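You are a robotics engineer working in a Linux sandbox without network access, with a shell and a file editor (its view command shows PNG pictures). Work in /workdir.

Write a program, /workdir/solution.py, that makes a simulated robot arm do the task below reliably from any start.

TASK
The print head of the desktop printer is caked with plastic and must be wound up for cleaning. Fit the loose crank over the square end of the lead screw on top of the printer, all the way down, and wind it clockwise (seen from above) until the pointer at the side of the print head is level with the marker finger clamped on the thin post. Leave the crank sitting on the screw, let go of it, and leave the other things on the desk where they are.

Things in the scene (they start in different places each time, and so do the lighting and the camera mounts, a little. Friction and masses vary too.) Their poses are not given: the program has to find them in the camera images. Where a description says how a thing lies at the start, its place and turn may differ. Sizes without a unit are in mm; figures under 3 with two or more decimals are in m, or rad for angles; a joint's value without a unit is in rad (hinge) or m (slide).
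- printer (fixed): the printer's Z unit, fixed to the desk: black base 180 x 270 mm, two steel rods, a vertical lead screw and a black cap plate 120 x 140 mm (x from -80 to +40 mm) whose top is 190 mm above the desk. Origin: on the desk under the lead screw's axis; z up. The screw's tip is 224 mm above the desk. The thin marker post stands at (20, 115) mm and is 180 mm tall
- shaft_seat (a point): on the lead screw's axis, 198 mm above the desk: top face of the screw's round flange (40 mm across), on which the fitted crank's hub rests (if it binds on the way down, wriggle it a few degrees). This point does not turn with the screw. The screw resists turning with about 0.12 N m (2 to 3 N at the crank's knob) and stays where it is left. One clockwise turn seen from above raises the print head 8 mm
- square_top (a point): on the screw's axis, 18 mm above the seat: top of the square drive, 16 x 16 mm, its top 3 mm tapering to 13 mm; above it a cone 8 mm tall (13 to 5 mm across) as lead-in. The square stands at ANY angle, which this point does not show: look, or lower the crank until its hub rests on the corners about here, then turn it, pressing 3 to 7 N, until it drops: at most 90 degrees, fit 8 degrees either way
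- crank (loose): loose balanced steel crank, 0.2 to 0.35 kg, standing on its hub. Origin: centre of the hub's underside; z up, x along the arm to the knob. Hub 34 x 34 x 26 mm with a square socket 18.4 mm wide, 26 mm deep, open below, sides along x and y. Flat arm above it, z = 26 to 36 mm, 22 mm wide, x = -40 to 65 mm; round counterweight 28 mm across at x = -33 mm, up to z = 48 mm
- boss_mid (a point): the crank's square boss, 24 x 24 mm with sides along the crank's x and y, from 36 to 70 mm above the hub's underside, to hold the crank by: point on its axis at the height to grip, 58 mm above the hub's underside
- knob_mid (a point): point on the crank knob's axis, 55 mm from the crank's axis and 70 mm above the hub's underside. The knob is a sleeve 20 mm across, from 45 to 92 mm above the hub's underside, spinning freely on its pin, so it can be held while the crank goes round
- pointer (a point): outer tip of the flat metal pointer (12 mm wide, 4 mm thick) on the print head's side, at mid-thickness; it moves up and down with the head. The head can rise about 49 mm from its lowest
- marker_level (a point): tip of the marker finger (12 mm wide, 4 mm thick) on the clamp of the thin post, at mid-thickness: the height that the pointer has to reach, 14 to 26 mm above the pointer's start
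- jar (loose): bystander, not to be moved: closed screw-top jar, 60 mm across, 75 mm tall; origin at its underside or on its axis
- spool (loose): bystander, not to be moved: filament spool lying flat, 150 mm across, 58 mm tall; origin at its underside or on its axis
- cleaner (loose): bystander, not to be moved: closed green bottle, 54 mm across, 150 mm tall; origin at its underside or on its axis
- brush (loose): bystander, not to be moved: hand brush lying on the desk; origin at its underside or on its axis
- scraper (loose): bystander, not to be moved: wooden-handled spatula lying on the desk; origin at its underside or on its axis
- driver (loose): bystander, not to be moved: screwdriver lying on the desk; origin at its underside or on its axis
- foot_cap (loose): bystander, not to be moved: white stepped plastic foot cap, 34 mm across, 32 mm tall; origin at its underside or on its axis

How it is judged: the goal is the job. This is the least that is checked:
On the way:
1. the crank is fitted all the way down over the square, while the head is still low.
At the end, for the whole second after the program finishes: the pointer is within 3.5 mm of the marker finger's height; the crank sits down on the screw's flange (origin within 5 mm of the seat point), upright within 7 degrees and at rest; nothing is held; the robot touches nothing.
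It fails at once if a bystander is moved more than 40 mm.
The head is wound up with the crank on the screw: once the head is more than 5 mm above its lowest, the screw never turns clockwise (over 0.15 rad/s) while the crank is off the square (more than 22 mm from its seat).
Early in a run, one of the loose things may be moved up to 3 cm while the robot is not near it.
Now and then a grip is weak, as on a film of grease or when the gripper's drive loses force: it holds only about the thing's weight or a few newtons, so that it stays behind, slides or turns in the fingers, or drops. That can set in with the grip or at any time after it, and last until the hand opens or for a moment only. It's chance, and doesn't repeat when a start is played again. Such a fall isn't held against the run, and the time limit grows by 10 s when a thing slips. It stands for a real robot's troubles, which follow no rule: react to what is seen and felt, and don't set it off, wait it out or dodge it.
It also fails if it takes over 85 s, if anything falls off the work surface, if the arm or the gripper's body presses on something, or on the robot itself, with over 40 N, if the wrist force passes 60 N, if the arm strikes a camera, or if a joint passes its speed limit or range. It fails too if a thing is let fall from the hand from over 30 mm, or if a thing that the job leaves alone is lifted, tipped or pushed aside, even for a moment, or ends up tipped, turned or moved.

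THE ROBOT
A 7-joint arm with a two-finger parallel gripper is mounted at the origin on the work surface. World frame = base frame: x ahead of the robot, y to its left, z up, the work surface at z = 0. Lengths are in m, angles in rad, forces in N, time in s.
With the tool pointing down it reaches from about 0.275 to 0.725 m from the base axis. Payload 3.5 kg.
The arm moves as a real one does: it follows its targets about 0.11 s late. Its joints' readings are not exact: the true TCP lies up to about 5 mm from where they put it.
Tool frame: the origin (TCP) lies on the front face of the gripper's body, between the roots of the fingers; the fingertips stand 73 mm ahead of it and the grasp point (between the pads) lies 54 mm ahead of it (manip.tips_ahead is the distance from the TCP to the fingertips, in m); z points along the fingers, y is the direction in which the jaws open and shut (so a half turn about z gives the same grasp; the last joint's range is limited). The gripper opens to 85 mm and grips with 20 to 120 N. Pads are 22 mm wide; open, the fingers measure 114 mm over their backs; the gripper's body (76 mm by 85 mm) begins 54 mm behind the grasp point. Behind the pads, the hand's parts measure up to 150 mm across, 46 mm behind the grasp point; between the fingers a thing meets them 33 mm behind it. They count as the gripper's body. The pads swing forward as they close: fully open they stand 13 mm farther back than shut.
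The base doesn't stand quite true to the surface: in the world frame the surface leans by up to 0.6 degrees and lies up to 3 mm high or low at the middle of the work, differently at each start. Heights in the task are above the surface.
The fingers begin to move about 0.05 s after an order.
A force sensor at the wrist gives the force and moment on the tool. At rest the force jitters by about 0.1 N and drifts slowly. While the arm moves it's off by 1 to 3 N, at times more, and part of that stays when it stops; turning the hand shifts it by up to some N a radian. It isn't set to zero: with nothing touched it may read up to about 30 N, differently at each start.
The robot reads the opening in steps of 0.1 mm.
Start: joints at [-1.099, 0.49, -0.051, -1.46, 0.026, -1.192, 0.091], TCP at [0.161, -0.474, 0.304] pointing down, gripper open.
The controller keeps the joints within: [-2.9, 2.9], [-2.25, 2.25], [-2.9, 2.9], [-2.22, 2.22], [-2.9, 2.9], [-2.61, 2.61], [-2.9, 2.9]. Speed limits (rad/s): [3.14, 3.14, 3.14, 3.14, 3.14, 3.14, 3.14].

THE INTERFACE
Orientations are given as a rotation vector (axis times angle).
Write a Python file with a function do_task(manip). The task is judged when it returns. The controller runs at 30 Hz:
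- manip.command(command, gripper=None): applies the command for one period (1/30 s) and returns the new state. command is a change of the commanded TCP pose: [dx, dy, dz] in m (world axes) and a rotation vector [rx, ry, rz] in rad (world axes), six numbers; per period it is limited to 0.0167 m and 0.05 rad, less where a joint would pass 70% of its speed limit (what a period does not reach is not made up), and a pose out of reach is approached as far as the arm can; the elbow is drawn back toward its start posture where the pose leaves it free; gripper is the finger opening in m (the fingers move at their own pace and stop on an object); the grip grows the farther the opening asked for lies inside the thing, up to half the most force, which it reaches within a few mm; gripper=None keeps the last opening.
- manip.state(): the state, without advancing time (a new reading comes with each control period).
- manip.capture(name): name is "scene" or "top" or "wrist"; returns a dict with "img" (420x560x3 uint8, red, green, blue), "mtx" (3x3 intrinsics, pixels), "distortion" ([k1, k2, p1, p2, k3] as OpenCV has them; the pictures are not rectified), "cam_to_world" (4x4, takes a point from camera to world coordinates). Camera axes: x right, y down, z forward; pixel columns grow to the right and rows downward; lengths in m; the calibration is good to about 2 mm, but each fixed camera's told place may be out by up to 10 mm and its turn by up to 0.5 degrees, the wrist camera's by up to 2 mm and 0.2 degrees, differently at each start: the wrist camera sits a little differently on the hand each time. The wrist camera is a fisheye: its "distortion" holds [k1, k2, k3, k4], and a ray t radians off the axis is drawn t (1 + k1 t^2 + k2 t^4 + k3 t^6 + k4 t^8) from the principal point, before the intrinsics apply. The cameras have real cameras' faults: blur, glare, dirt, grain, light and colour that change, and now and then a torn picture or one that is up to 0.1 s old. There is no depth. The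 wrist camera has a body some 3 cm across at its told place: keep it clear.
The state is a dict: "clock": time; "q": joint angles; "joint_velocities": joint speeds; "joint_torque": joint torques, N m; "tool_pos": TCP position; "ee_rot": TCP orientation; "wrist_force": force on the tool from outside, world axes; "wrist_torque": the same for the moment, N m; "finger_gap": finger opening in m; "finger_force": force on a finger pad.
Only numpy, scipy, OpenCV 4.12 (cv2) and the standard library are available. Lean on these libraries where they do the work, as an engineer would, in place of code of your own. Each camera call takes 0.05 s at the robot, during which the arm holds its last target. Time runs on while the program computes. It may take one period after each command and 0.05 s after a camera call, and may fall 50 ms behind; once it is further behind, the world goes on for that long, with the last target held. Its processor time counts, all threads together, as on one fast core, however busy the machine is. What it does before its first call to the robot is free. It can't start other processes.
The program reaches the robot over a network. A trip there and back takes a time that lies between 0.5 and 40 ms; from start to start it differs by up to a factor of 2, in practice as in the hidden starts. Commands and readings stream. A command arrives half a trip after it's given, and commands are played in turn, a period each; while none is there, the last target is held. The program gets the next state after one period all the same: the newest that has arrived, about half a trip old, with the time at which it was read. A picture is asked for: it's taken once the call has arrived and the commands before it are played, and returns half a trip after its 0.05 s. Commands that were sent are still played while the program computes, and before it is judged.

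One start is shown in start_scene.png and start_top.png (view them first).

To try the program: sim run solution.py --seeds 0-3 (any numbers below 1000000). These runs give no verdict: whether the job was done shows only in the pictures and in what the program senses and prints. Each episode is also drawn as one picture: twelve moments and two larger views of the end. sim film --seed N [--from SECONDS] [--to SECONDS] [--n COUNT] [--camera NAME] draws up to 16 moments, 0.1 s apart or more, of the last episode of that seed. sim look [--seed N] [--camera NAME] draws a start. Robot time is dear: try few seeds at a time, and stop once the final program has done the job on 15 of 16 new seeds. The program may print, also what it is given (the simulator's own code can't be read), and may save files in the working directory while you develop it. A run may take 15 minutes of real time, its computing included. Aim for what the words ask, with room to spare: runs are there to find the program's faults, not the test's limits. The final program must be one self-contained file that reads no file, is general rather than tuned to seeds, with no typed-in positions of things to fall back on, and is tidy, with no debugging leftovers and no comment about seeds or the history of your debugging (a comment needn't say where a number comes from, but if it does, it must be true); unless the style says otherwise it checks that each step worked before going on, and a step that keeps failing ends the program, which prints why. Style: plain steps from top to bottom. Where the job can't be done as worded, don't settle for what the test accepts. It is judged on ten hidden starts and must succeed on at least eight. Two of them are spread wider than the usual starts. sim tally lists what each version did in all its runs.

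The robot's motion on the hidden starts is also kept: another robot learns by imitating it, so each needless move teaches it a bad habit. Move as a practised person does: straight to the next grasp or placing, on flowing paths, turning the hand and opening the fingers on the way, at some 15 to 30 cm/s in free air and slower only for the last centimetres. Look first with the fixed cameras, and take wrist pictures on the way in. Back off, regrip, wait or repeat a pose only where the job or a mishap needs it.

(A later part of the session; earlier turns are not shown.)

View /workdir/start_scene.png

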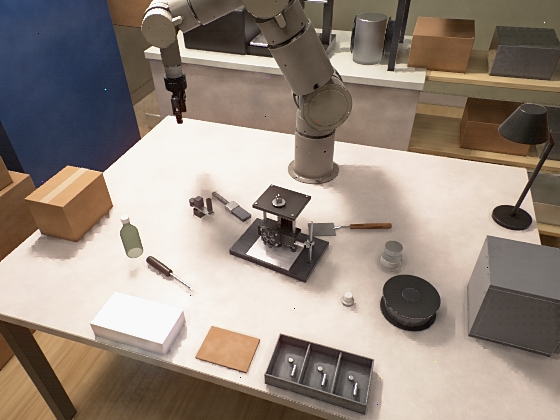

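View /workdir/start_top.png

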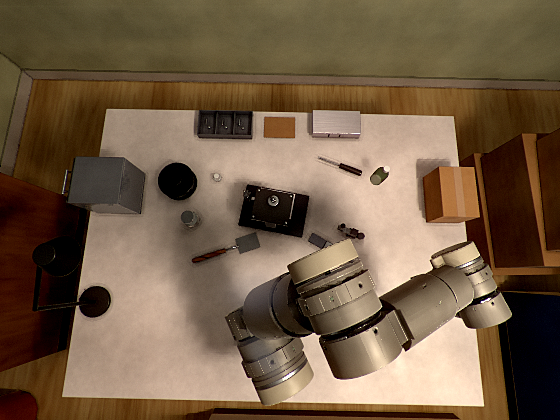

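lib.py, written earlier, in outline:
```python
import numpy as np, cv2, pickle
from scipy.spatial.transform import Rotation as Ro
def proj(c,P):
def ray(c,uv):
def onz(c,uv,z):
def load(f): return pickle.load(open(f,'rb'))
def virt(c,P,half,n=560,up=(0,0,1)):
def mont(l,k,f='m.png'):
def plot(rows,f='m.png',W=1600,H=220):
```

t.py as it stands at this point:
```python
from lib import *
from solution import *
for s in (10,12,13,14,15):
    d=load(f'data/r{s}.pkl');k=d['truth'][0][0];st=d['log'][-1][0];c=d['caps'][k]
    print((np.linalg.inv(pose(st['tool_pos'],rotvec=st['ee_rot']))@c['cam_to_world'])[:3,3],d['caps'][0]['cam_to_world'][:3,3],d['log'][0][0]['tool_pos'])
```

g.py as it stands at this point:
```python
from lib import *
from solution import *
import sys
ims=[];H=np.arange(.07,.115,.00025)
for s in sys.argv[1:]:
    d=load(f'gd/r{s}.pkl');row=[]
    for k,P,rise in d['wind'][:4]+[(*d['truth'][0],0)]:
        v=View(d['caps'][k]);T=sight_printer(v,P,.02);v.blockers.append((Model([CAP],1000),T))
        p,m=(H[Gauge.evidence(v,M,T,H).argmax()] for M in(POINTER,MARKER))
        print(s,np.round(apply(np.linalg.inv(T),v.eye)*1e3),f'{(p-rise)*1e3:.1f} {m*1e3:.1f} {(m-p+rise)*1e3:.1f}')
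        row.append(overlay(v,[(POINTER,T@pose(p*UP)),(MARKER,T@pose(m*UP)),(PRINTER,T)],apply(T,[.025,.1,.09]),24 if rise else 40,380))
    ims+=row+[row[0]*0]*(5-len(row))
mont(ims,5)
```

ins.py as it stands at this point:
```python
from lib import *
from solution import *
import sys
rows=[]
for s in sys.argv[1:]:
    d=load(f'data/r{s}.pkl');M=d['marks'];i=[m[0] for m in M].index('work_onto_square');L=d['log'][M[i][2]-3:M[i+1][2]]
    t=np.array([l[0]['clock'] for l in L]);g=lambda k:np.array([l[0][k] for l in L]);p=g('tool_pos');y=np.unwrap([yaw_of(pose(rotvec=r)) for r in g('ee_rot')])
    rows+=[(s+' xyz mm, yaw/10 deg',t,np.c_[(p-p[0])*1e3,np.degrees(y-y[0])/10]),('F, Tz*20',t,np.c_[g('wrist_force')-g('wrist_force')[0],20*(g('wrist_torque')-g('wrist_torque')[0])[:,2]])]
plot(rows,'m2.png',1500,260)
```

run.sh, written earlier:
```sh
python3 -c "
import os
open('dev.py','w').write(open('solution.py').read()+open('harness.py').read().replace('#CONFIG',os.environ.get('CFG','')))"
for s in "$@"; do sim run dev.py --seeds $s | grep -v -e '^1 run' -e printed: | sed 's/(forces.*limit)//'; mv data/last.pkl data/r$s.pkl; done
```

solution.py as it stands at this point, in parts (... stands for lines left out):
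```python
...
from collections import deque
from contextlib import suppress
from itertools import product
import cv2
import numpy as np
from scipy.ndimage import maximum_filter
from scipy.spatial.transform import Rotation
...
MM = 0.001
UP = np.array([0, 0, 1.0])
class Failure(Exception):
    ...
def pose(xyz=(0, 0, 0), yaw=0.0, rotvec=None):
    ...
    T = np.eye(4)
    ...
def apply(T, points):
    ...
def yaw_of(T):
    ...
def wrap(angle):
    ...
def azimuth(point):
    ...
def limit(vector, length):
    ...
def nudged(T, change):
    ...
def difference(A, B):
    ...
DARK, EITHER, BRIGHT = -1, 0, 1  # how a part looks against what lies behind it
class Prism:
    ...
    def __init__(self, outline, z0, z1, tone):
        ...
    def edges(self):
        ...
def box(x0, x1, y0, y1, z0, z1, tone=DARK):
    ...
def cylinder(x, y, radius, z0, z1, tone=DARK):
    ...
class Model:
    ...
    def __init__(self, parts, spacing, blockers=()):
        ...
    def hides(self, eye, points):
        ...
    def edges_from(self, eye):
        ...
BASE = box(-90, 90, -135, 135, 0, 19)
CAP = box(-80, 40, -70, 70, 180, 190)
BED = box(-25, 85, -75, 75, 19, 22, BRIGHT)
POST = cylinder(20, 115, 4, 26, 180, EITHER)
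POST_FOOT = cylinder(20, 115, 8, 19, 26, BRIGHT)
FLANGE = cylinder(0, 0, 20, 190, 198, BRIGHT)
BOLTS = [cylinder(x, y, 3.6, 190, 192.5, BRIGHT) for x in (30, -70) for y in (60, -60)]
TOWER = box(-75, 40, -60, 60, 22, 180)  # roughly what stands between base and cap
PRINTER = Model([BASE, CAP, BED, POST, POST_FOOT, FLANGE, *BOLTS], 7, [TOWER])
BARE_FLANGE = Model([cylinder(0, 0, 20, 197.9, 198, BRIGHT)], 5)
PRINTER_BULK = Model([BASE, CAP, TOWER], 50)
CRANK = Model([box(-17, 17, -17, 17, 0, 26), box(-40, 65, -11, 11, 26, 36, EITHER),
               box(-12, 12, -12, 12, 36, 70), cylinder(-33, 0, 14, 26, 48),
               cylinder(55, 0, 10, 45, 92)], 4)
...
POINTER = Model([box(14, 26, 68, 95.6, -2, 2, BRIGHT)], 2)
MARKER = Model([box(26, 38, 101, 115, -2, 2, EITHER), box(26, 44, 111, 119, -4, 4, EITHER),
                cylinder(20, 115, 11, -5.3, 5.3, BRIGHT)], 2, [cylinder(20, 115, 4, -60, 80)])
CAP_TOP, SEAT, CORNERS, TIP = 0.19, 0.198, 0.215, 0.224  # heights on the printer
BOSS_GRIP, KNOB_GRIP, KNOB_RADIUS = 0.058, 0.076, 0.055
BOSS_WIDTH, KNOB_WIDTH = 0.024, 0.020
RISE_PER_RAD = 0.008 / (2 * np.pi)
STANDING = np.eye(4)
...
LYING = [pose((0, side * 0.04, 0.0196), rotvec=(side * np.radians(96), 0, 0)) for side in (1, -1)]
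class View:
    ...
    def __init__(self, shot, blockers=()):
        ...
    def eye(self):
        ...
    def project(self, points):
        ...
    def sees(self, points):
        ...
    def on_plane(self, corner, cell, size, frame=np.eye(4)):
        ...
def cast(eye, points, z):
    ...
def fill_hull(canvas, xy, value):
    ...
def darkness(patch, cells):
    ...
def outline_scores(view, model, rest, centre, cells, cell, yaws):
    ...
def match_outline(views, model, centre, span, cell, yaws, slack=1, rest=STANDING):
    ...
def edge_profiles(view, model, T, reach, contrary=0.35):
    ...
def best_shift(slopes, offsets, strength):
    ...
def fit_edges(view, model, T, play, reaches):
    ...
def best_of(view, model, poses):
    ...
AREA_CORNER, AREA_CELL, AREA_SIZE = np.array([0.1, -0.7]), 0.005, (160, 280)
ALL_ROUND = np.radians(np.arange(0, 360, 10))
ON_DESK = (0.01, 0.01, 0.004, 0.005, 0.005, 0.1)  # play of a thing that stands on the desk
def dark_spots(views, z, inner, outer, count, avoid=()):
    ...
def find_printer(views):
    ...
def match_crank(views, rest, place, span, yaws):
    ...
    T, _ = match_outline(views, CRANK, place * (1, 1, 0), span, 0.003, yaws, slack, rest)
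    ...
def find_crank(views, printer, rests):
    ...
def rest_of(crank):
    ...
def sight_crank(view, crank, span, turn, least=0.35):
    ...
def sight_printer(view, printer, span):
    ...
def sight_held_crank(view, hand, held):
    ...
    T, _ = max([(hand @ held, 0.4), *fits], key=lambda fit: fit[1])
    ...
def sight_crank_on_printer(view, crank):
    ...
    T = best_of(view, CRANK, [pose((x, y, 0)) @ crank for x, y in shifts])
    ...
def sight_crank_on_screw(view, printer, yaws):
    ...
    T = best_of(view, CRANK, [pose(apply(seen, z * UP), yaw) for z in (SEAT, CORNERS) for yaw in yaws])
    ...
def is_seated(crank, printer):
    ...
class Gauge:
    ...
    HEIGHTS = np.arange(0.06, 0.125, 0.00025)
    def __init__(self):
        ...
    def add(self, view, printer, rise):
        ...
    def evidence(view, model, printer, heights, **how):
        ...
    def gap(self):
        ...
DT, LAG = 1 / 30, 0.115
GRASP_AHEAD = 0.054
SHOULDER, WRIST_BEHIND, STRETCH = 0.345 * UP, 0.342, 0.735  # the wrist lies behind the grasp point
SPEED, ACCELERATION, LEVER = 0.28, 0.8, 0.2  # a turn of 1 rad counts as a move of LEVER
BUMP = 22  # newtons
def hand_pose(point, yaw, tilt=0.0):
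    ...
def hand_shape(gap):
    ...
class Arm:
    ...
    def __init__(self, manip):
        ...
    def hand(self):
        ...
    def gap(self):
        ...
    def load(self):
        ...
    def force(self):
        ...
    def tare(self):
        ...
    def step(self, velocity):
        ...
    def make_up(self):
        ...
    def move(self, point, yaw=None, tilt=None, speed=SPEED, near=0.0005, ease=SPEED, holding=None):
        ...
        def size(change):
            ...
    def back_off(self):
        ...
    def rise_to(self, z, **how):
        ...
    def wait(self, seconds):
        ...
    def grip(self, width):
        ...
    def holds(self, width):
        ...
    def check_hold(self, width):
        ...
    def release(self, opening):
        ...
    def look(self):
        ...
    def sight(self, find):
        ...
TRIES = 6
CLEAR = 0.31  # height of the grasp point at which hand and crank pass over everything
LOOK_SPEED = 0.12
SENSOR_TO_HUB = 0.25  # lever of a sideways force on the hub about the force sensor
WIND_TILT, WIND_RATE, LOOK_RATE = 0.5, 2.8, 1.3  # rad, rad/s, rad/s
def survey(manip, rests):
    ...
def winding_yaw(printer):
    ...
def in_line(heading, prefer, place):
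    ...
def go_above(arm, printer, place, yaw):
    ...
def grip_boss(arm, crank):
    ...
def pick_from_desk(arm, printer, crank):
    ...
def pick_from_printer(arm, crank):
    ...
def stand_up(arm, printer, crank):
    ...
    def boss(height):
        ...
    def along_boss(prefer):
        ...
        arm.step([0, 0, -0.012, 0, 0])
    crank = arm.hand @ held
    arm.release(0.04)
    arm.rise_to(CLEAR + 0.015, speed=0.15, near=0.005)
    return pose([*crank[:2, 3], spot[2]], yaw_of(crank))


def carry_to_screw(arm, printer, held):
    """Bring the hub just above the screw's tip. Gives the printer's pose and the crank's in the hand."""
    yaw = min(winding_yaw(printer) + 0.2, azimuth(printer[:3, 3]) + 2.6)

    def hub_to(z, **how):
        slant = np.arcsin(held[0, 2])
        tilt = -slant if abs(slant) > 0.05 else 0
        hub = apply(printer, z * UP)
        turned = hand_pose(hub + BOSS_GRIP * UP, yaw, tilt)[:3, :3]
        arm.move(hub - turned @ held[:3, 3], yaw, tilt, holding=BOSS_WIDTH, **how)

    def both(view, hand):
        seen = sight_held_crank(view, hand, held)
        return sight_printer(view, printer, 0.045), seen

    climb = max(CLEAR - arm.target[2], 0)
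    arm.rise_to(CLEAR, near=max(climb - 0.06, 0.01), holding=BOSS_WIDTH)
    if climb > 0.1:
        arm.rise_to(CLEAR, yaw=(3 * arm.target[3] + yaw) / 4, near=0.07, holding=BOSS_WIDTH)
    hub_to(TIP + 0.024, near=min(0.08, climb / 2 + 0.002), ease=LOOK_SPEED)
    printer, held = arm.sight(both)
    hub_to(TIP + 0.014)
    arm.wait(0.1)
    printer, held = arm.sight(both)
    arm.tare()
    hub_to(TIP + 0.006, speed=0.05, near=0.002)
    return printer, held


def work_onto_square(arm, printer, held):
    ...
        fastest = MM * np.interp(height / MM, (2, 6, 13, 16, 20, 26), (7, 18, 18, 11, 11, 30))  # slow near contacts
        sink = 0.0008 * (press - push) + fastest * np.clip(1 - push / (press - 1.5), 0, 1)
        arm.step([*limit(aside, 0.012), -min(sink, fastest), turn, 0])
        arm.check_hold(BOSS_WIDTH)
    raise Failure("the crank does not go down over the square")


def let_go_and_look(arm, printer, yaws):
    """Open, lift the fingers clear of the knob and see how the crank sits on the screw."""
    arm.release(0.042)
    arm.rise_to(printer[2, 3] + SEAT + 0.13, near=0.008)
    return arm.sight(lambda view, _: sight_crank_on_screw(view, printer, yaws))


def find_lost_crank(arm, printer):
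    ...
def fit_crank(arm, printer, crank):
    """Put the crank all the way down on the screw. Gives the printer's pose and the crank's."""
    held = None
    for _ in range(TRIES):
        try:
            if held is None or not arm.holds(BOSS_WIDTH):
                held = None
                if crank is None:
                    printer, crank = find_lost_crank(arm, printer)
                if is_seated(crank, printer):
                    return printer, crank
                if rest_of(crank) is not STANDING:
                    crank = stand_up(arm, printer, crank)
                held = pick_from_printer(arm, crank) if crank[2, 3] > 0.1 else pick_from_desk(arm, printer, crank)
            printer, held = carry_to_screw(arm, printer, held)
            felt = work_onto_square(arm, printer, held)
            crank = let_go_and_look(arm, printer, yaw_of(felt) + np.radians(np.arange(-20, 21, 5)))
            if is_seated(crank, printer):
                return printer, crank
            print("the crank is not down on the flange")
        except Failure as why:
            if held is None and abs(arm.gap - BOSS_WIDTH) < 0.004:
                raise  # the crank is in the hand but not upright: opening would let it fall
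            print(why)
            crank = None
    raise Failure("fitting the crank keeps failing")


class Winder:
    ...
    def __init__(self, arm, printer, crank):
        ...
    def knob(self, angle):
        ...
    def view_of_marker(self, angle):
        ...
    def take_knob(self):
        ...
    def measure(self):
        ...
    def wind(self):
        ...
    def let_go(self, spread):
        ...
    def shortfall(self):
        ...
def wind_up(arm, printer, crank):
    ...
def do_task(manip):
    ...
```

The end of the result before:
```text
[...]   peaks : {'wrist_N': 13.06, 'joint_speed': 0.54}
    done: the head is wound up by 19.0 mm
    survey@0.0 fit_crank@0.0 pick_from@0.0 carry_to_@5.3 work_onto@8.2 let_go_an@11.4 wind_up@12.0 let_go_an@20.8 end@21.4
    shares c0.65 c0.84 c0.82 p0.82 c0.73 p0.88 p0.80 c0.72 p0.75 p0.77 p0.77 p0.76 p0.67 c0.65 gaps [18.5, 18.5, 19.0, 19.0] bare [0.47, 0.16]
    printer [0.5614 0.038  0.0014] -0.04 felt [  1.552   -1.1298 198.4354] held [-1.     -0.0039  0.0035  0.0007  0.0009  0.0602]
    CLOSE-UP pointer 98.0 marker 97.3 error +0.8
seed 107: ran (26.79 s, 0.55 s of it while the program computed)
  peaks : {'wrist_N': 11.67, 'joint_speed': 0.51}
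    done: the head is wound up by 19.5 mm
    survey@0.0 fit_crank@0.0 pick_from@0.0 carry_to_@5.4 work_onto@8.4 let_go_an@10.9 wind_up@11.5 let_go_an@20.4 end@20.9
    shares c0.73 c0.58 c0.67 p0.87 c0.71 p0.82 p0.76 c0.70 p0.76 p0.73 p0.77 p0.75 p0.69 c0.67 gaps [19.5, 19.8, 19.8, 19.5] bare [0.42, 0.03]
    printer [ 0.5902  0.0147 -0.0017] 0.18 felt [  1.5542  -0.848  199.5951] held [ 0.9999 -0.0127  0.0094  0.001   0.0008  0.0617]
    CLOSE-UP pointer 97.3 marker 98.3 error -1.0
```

```bash
cd /workdir; bash run.sh 108 109 110 111 112 113 114 115 | grep -v drawn | cut -c1-200
cat > t.py <<'E'
from lib import *
ims=[]
for s in range(100,116):
    d=load(f'data/r{s}.pkl');a=[c for c in d['caps'] if c['name']=='scene'][0]['img'];b=d['end'][0]['img']
    f=lambda i:(lambda g:np.uint8(np.clip(g/np.median(g[170:340,110:450])*180,0,255)))(cv2.cvtColor(i,cv2.COLOR_RGB2GRAY).astype(float))
    ims.append(cv2.resize(np.dstack([f(b),f(b),f(a)])[140:350,100:460],None,fx=1.35,fy=1.35,interpolation=2))
mont(ims,4)
E
python3 t.py
```

View /workdir/m.png

```text
seed 108: ran (27.16 s, 0.62 s of it while the program computed)
  peaks : {'wrist_N': 11.82, 'joint_speed': 0.43}
    done: the head is wound up by 20.5 mm
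    survey@0.0 fit_crank@0.0 pick_from@0.0 carry_to_@3.9 work_onto@7.7 let_go_an@10.8 wind_up@11.4 let_go_an@20.6 end@21.2
    shares c0.47 c0.74 c0.81 p0.76 c0.78 p0.89 p0.79 c0.65 p0.71 p0.70 p0.73 p0.74 p0.74 c0.60 gaps [20.5, 20.8, 20.5, 20.5] bare [0.19, 0.35]
    printer [ 0.595  -0.0778  0.0024] -0.13 felt [ -0.3876  -2.1091 198.0528] held [-1.     -0.0017 -0.0025 -0.0032  0.0004  0.0612]
    CLOSE-UP pointer 99.5 marker 99.3 error +0.2
seed 109: ran (34.32 s, 0.93 s of it while the program computed)
  peaks : {'wrist_N': 16.03, 'joint_speed': 0.46}
    the crank does not go down over the square
    done: the head is wound up by 16.3 mm
    survey@0.0 fit_crank@0.0 pick_from@0.0 carry_to_@5.3 work_onto@8.9 carry_to_@14.2 work_onto@15.4 let_go_an@19.0 wind_up@19.6 let_go_an@27.8 end@28.4
    shares c0.42 c0.69 c0.60 p0.56 c0.61 p0.81 c0.62 p0.81 c0.69 p0.88 p0.79 c0.70 p0.76 p0.74 p0.75 p0.75 p0.69 c0.50 gaps [15.8, 16.0, 16.3, 16.3] bare [0.31, 0.32]
    printer [0.6284 0.1163 0.0024] -0.15 felt [  1.6312  -3.7518 199.3115] held [ 0.9999  0.0128  0.006  -0.0014  0.0019  0.0613]
    CLOSE-UP pointer 96.0 marker 96.3 error -0.2
seed 110: ran (25.26 s, 0.67 s of it while the program computed)
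  peaks : {'wrist_N': 13.16, 'joint_speed': 0.53}
    done: the head is wound up by 17.0 mm
    survey@0.0 fit_crank@0.0 pick_from@0.0 carry_to_@3.9 work_onto@7.4 let_go_an@10.0 wind_up@10.6 let_go_an@18.7 end@19.3
    shares c0.53 c0.75 c0.57 p0.79 c0.66 p0.83 p0.69 c0.64 p0.70 p0.73 p0.69 p0.71 p0.74 c0.61 gaps [17.0, 17.0, 17.0, 17.0] bare [0.22, 0.24]
    printer [0.657  0.1168 0.0032] -0.01 felt [  0.385   -1.3096 198.8381] held [ 1.      0.0039  0.0065 -0.0021  0.0003  0.0643]
    CLOSE-UP pointer 95.5 marker 95.5 error +0.0
seed 111: ran (28.77 s, 0.61 s of it while the program computed)
  peaks : {'wrist_N': 19.48, 'joint_speed': 0.53}
    done: the head is wound up by 25.0 mm
    survey@0.0 fit_crank@0.0 pick_from@0.0 carry_to_@5.6 work_onto@9.1 let_go_an@11.3 wind_up@11.9 let_go_an@22.3 end@22.9
    shares c0.70 c0.91 c0.73 p0.63 c0.76 p0.88 p0.74 c0.71 p0.77 p0.78 p0.75 p0.76 p0.76 c0.44 gaps [24.8, 25.0, 24.8, 25.0] bare [0.31, 0.43]
    printer [ 0.5421 -0.1436  0.0022] 0.12 felt [  0.889   -0.9022 199.0522] held [-1.      0.0051  0.0009  0.0008  0.0009  0.0596]
    CLOSE-UP pointer 103.5 marker 102.3 error +1.2
seed 112: ran (30.25 s, 0.62 s of it while the program computed)
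  peaks : {'wrist_N': 13.96, 'joint_speed': 0.44}
    done: the head is wound up by 25.3 mm
    survey@0.0 fit_crank@0.0 pick_from@0.0 carry_to_@5.9 work_onto@9.0 let_go_an@12.5 wind_up@13.1 let_go_an@23.7 end@24.3
    shares c0.63 c0.74 c0.72 p0.77 c0.68 p0.86 p0.78 c0.76 p0.74 p0.66 p0.75 p0.72 p0.68 c0.57 gaps [25.0, 25.3, 25.3, 25.3] bare [0.33, 0.46]
    printer [ 0.53    0.0235 -0.0026] -0.39 felt [  1.1183  -1.1437 195.7437] held [ 0.9999  0.0068  0.0081 -0.0002  0.0018  0.0654]
    CLOSE-UP pointer 104.3 marker 103.3 error +1.0
seed 113: ran (26.29 s, 0.6 s of it while the program computed)
  peaks : {'wrist_N': 17.53, 'joint_speed': 0.52}
    done: the head is wound up by 20.8 mm
    survey@0.0 fit_crank@0.0 pick_from@0.0 carry_to_@4.0 work_onto@7.4 let_go_an@10.0 wind_up@10.6 let_go_an@19.8 end@20.3
    shares c0.62 c0.77 c0.57 p0.77 c0.66 p0.77 p0.76 c0.64 p0.68 p0.67 p0.66 p0.71 p0.65 c0.58 gaps [20.5, 20.8, 20.5, 20.8] bare [0.31, 0.43]
    printer [0.4508 0.012  0.0017] 0.08 felt [  1.4039  -0.8797 198.3247] held [ 0.9998 -0.0037  0.0182 -0.0002  0.0011  0.0634]
    CLOSE-UP pointer 101.3 marker 98.8 error +2.5
seed 114: ran (29.09 s, 0.71 s of it while the program computed)
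  peaks : {'wrist_N': 12.74, 'joint_speed': 0.41}
    done: the head is wound up by 19.5 mm
    survey@0.0 fit_crank@0.0 pick_from@0.0 carry_to_@5.5 work_onto@8.7 let_go_an@12.4 wind_up@13.0 let_go_an@22.6 end@23.1
    shares c0.46 c0.80 c0.71 p0.73 c0.78 p0.85 p0.79 c0.66 p0.65 p0.68 p0.65 p0.64 p0.75 c0.67 gaps [19.5, 19.3, 19.5, 19.5] bare [0.31, 0.46]
    printer [ 0.5548 -0.1055 -0.0022] 0.16 felt [ -0.6962  -2.0719 198.3605] held [-0.9998 -0.0074 -0.02    0.0001  0.0012  0.0619]
    CLOSE-UP pointer 99.0 marker 99.3 error -0.2
seed 115: ran (25.25 s, 0.56 s of it while the program computed)
  peaks : {'wrist_N': 23.87, 'joint_speed': 0.5}
    done: the head is wound up by 20.3 mm
    survey@0.0 fit_crank@0.0 pick_from@0.0 carry_to_@4.1 work_onto@6.8 let_go_an@9.1 wind_up@9.7 let_go_an@18.8 end@19.4
    shares c0.51 c0.80 c0.76 p0.68 c0.76 p0.85 p0.79 c0.74 p0.65 p0.65 p0.67 p0.64 p0.71 c0.55 gaps [20.8, 20.5, 20.3, 20.3] bare [0.5, 0.31]
    printer [ 0.4959 -0.0793 -0.0038] 0.25 felt [  1.1366  -1.4374 198.4629] held [ 0.9999 -0.      0.015   0.0003  0.0007  0.0606]
    CLOSE-UP pointer 99.0 marker 101.3 error -2.2
```

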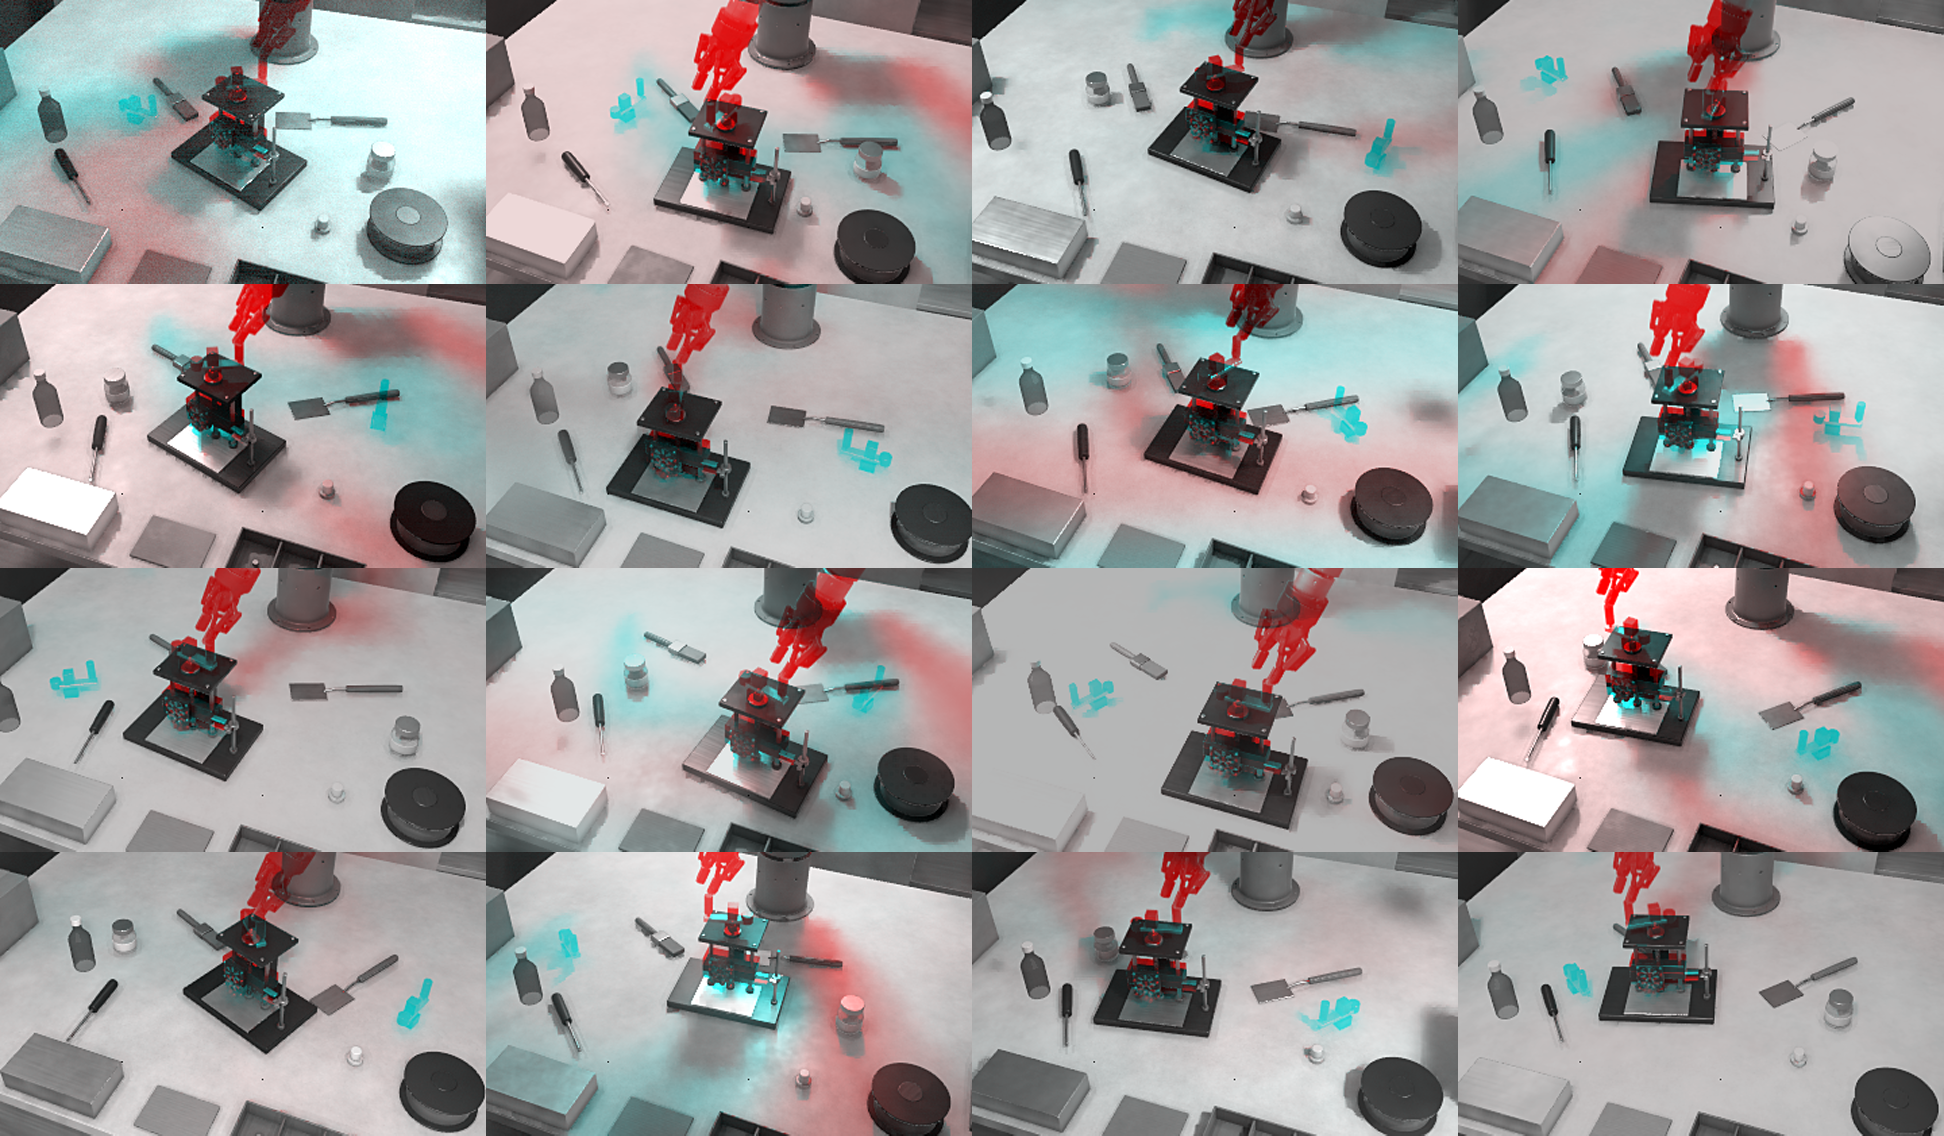

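```bash
cd /workdir; for s in $(seq 100 115); do cp data/r$s.pkl gd/; done; python3 g.py 113 115 105; python3 ins.py 109 115 104
```

View /workdir/m2.png

```text
Traceback (most recent call last):
  File "/workdir/g.py", line 9, in <module>
    p,m=(H[Gauge.evidence(v,M,T,H).argmax()] for M in(POINTER,MARKER))
    ^^^
  File "/workdir/g.py", line 9, in <genexpr>
    p,m=(H[Gauge.evidence(v,M,T,H).argmax()] for M in(POINTER,MARKER))
           ^^^^^^^^^^^^^^^^^^^^^^^^^^^^^^
AttributeError: 'tuple' object has no attribute 'argmax'
```

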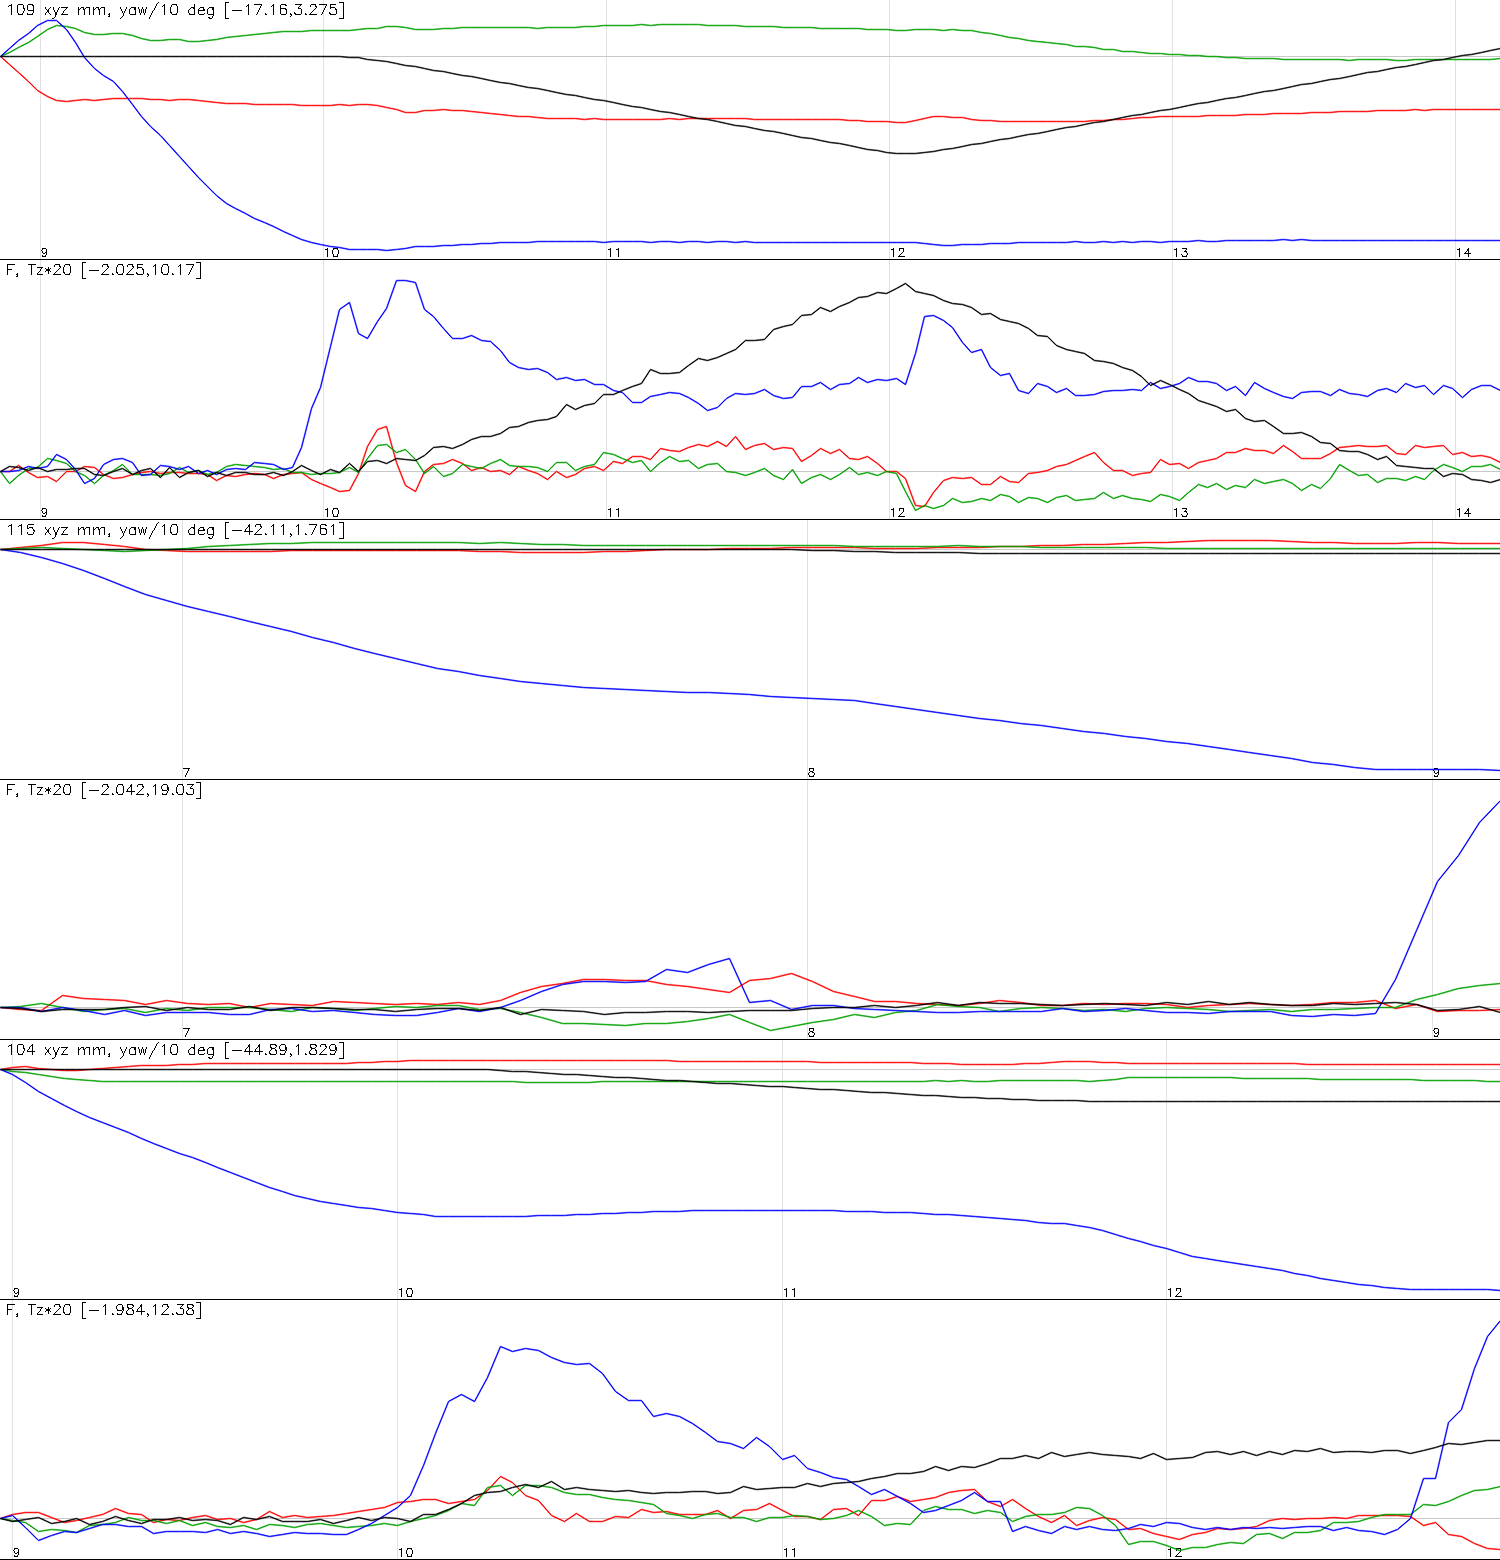

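```bash
cd /workdir; sed -i 's/Gauge.evidence(v,M,T,H).argmax/Gauge.evidence(v,M,T,H)[1].mean(0).argmax/' g.py; python3 g.py 113 115; cp m.png m3.png; cat > t.py <<'E'
from lib import *
from solution import *
mount=np.array([[-0.0004,-0.9506,-0.3105,0.0798],[1,-0.0006,0.0007,-0.0224],[-0.0008,-0.3105,0.9506,-0.1233],[0,0,0,1]])
ims=[]
for s in range(100,116):
    d=load(f'data/r{s}.pkl');t0=[m[1] for m in d['marks'] if m[0]=='carry_to_screw'][0];t1=[m[1] for m in d['marks'] if m[0]=='let_go_and_look'][0];o=[]
    for k,n,T,q in d['fits']:
        c=d['caps'][k]
        if t0<c['clock']<t1 and n=='crank':
            h=c['cam_to_world']@np.linalg.inv(mount);o.append(f"{np.round((np.linalg.inv(h)@T)[:3,3]*1e3,1)}{q:.2f}")
            if s==109: ims.append(overlay(c,[(CRANK,T)],apply(T,.06*UP),70,480))
    print(s,*o)
mont(ims,4)
E
python3 t.py
```

View /workdir/m.png

View /workdir/m3.png

```text
113 [-163.   75.  352.] 81.8 100.5 18.7
113 [-159.   89.  352.] 82.2 100.3 18.1
113 [-163.   76.  351.] 82.0 100.3 18.3
113 [-161.   86.  351.] 82.0 100.8 18.8
113 [-74. 115. 241.] 101.5 98.8 -2.8
115 [-154.   71.  347.] 81.2 102.3 21.0
115 [-154.   92.  347.] 81.2 102.3 21.0
115 [-155.   78.  347.] 80.8 101.8 20.9
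115 [-154.   91.  347.] 81.2 102.3 21.0
115 [-73. 111. 239.] 98.8 101.0 2.3
100 [ 1.2  0.4 64.5]0.63 [ 0.8  0.4 64.2]0.56
101 [-1.1  1.1 60.6]0.78 [-1.   1.3 59.8]0.82
102 [ 0.8  1.  61. ]0.65 [ 1.4  0.8 60.7]0.58
103 [ 1.8  2.  64.8]0.77 [ 0.9  2.3 63.4]0.72
104 [-1.2  1.3 63.6]0.61 [-1.5  1.2 62.9]0.45 [-1.   0.9 61.3]0.51
105 [ 0.7  2.3 62.6]0.67 [ 1.1  2.1 61.1]0.71
106 [ 0.9  1.2 62. ]0.82 [ 0.8  0.9 60.3]0.73
107 [ 1.4  0.8 61.9]0.67 [ 1.1  0.8 61.7]0.71
108 [-3.1  0.1 60.6]0.81 [-3.2  0.5 61.1]0.78
109 [-1.5  2.2 61.7]0.54 [-4.   2.  51.5]0.60 [-5.1  1.7 50.1]0.50 [-1.2  2.7 64.8]0.61 [-1.9  2.4 62.7]0.62 [-1.3  2.  61.3]0.69
110 [-2.5  0.2 64. ]0.57 [-2.   0.4 64.2]0.66
111 [ 0.9  1.8 61.5]0.73 [ 0.9  0.9 59.6]0.76
112 [-0.6  1.8 65.1]0.72 [-0.1  1.9 65.4]0.68
113 [-0.3  1.3 63.7]0.57 [-0.1  1.2 63.3]0.66
114 [ 0.3  0.9 61.7]0.71 [ 0.1  1.2 61.9]0.78
115 [ 0.4  0.7 61.4]0.76 [ 0.4  0.7 60.5]0.76
```

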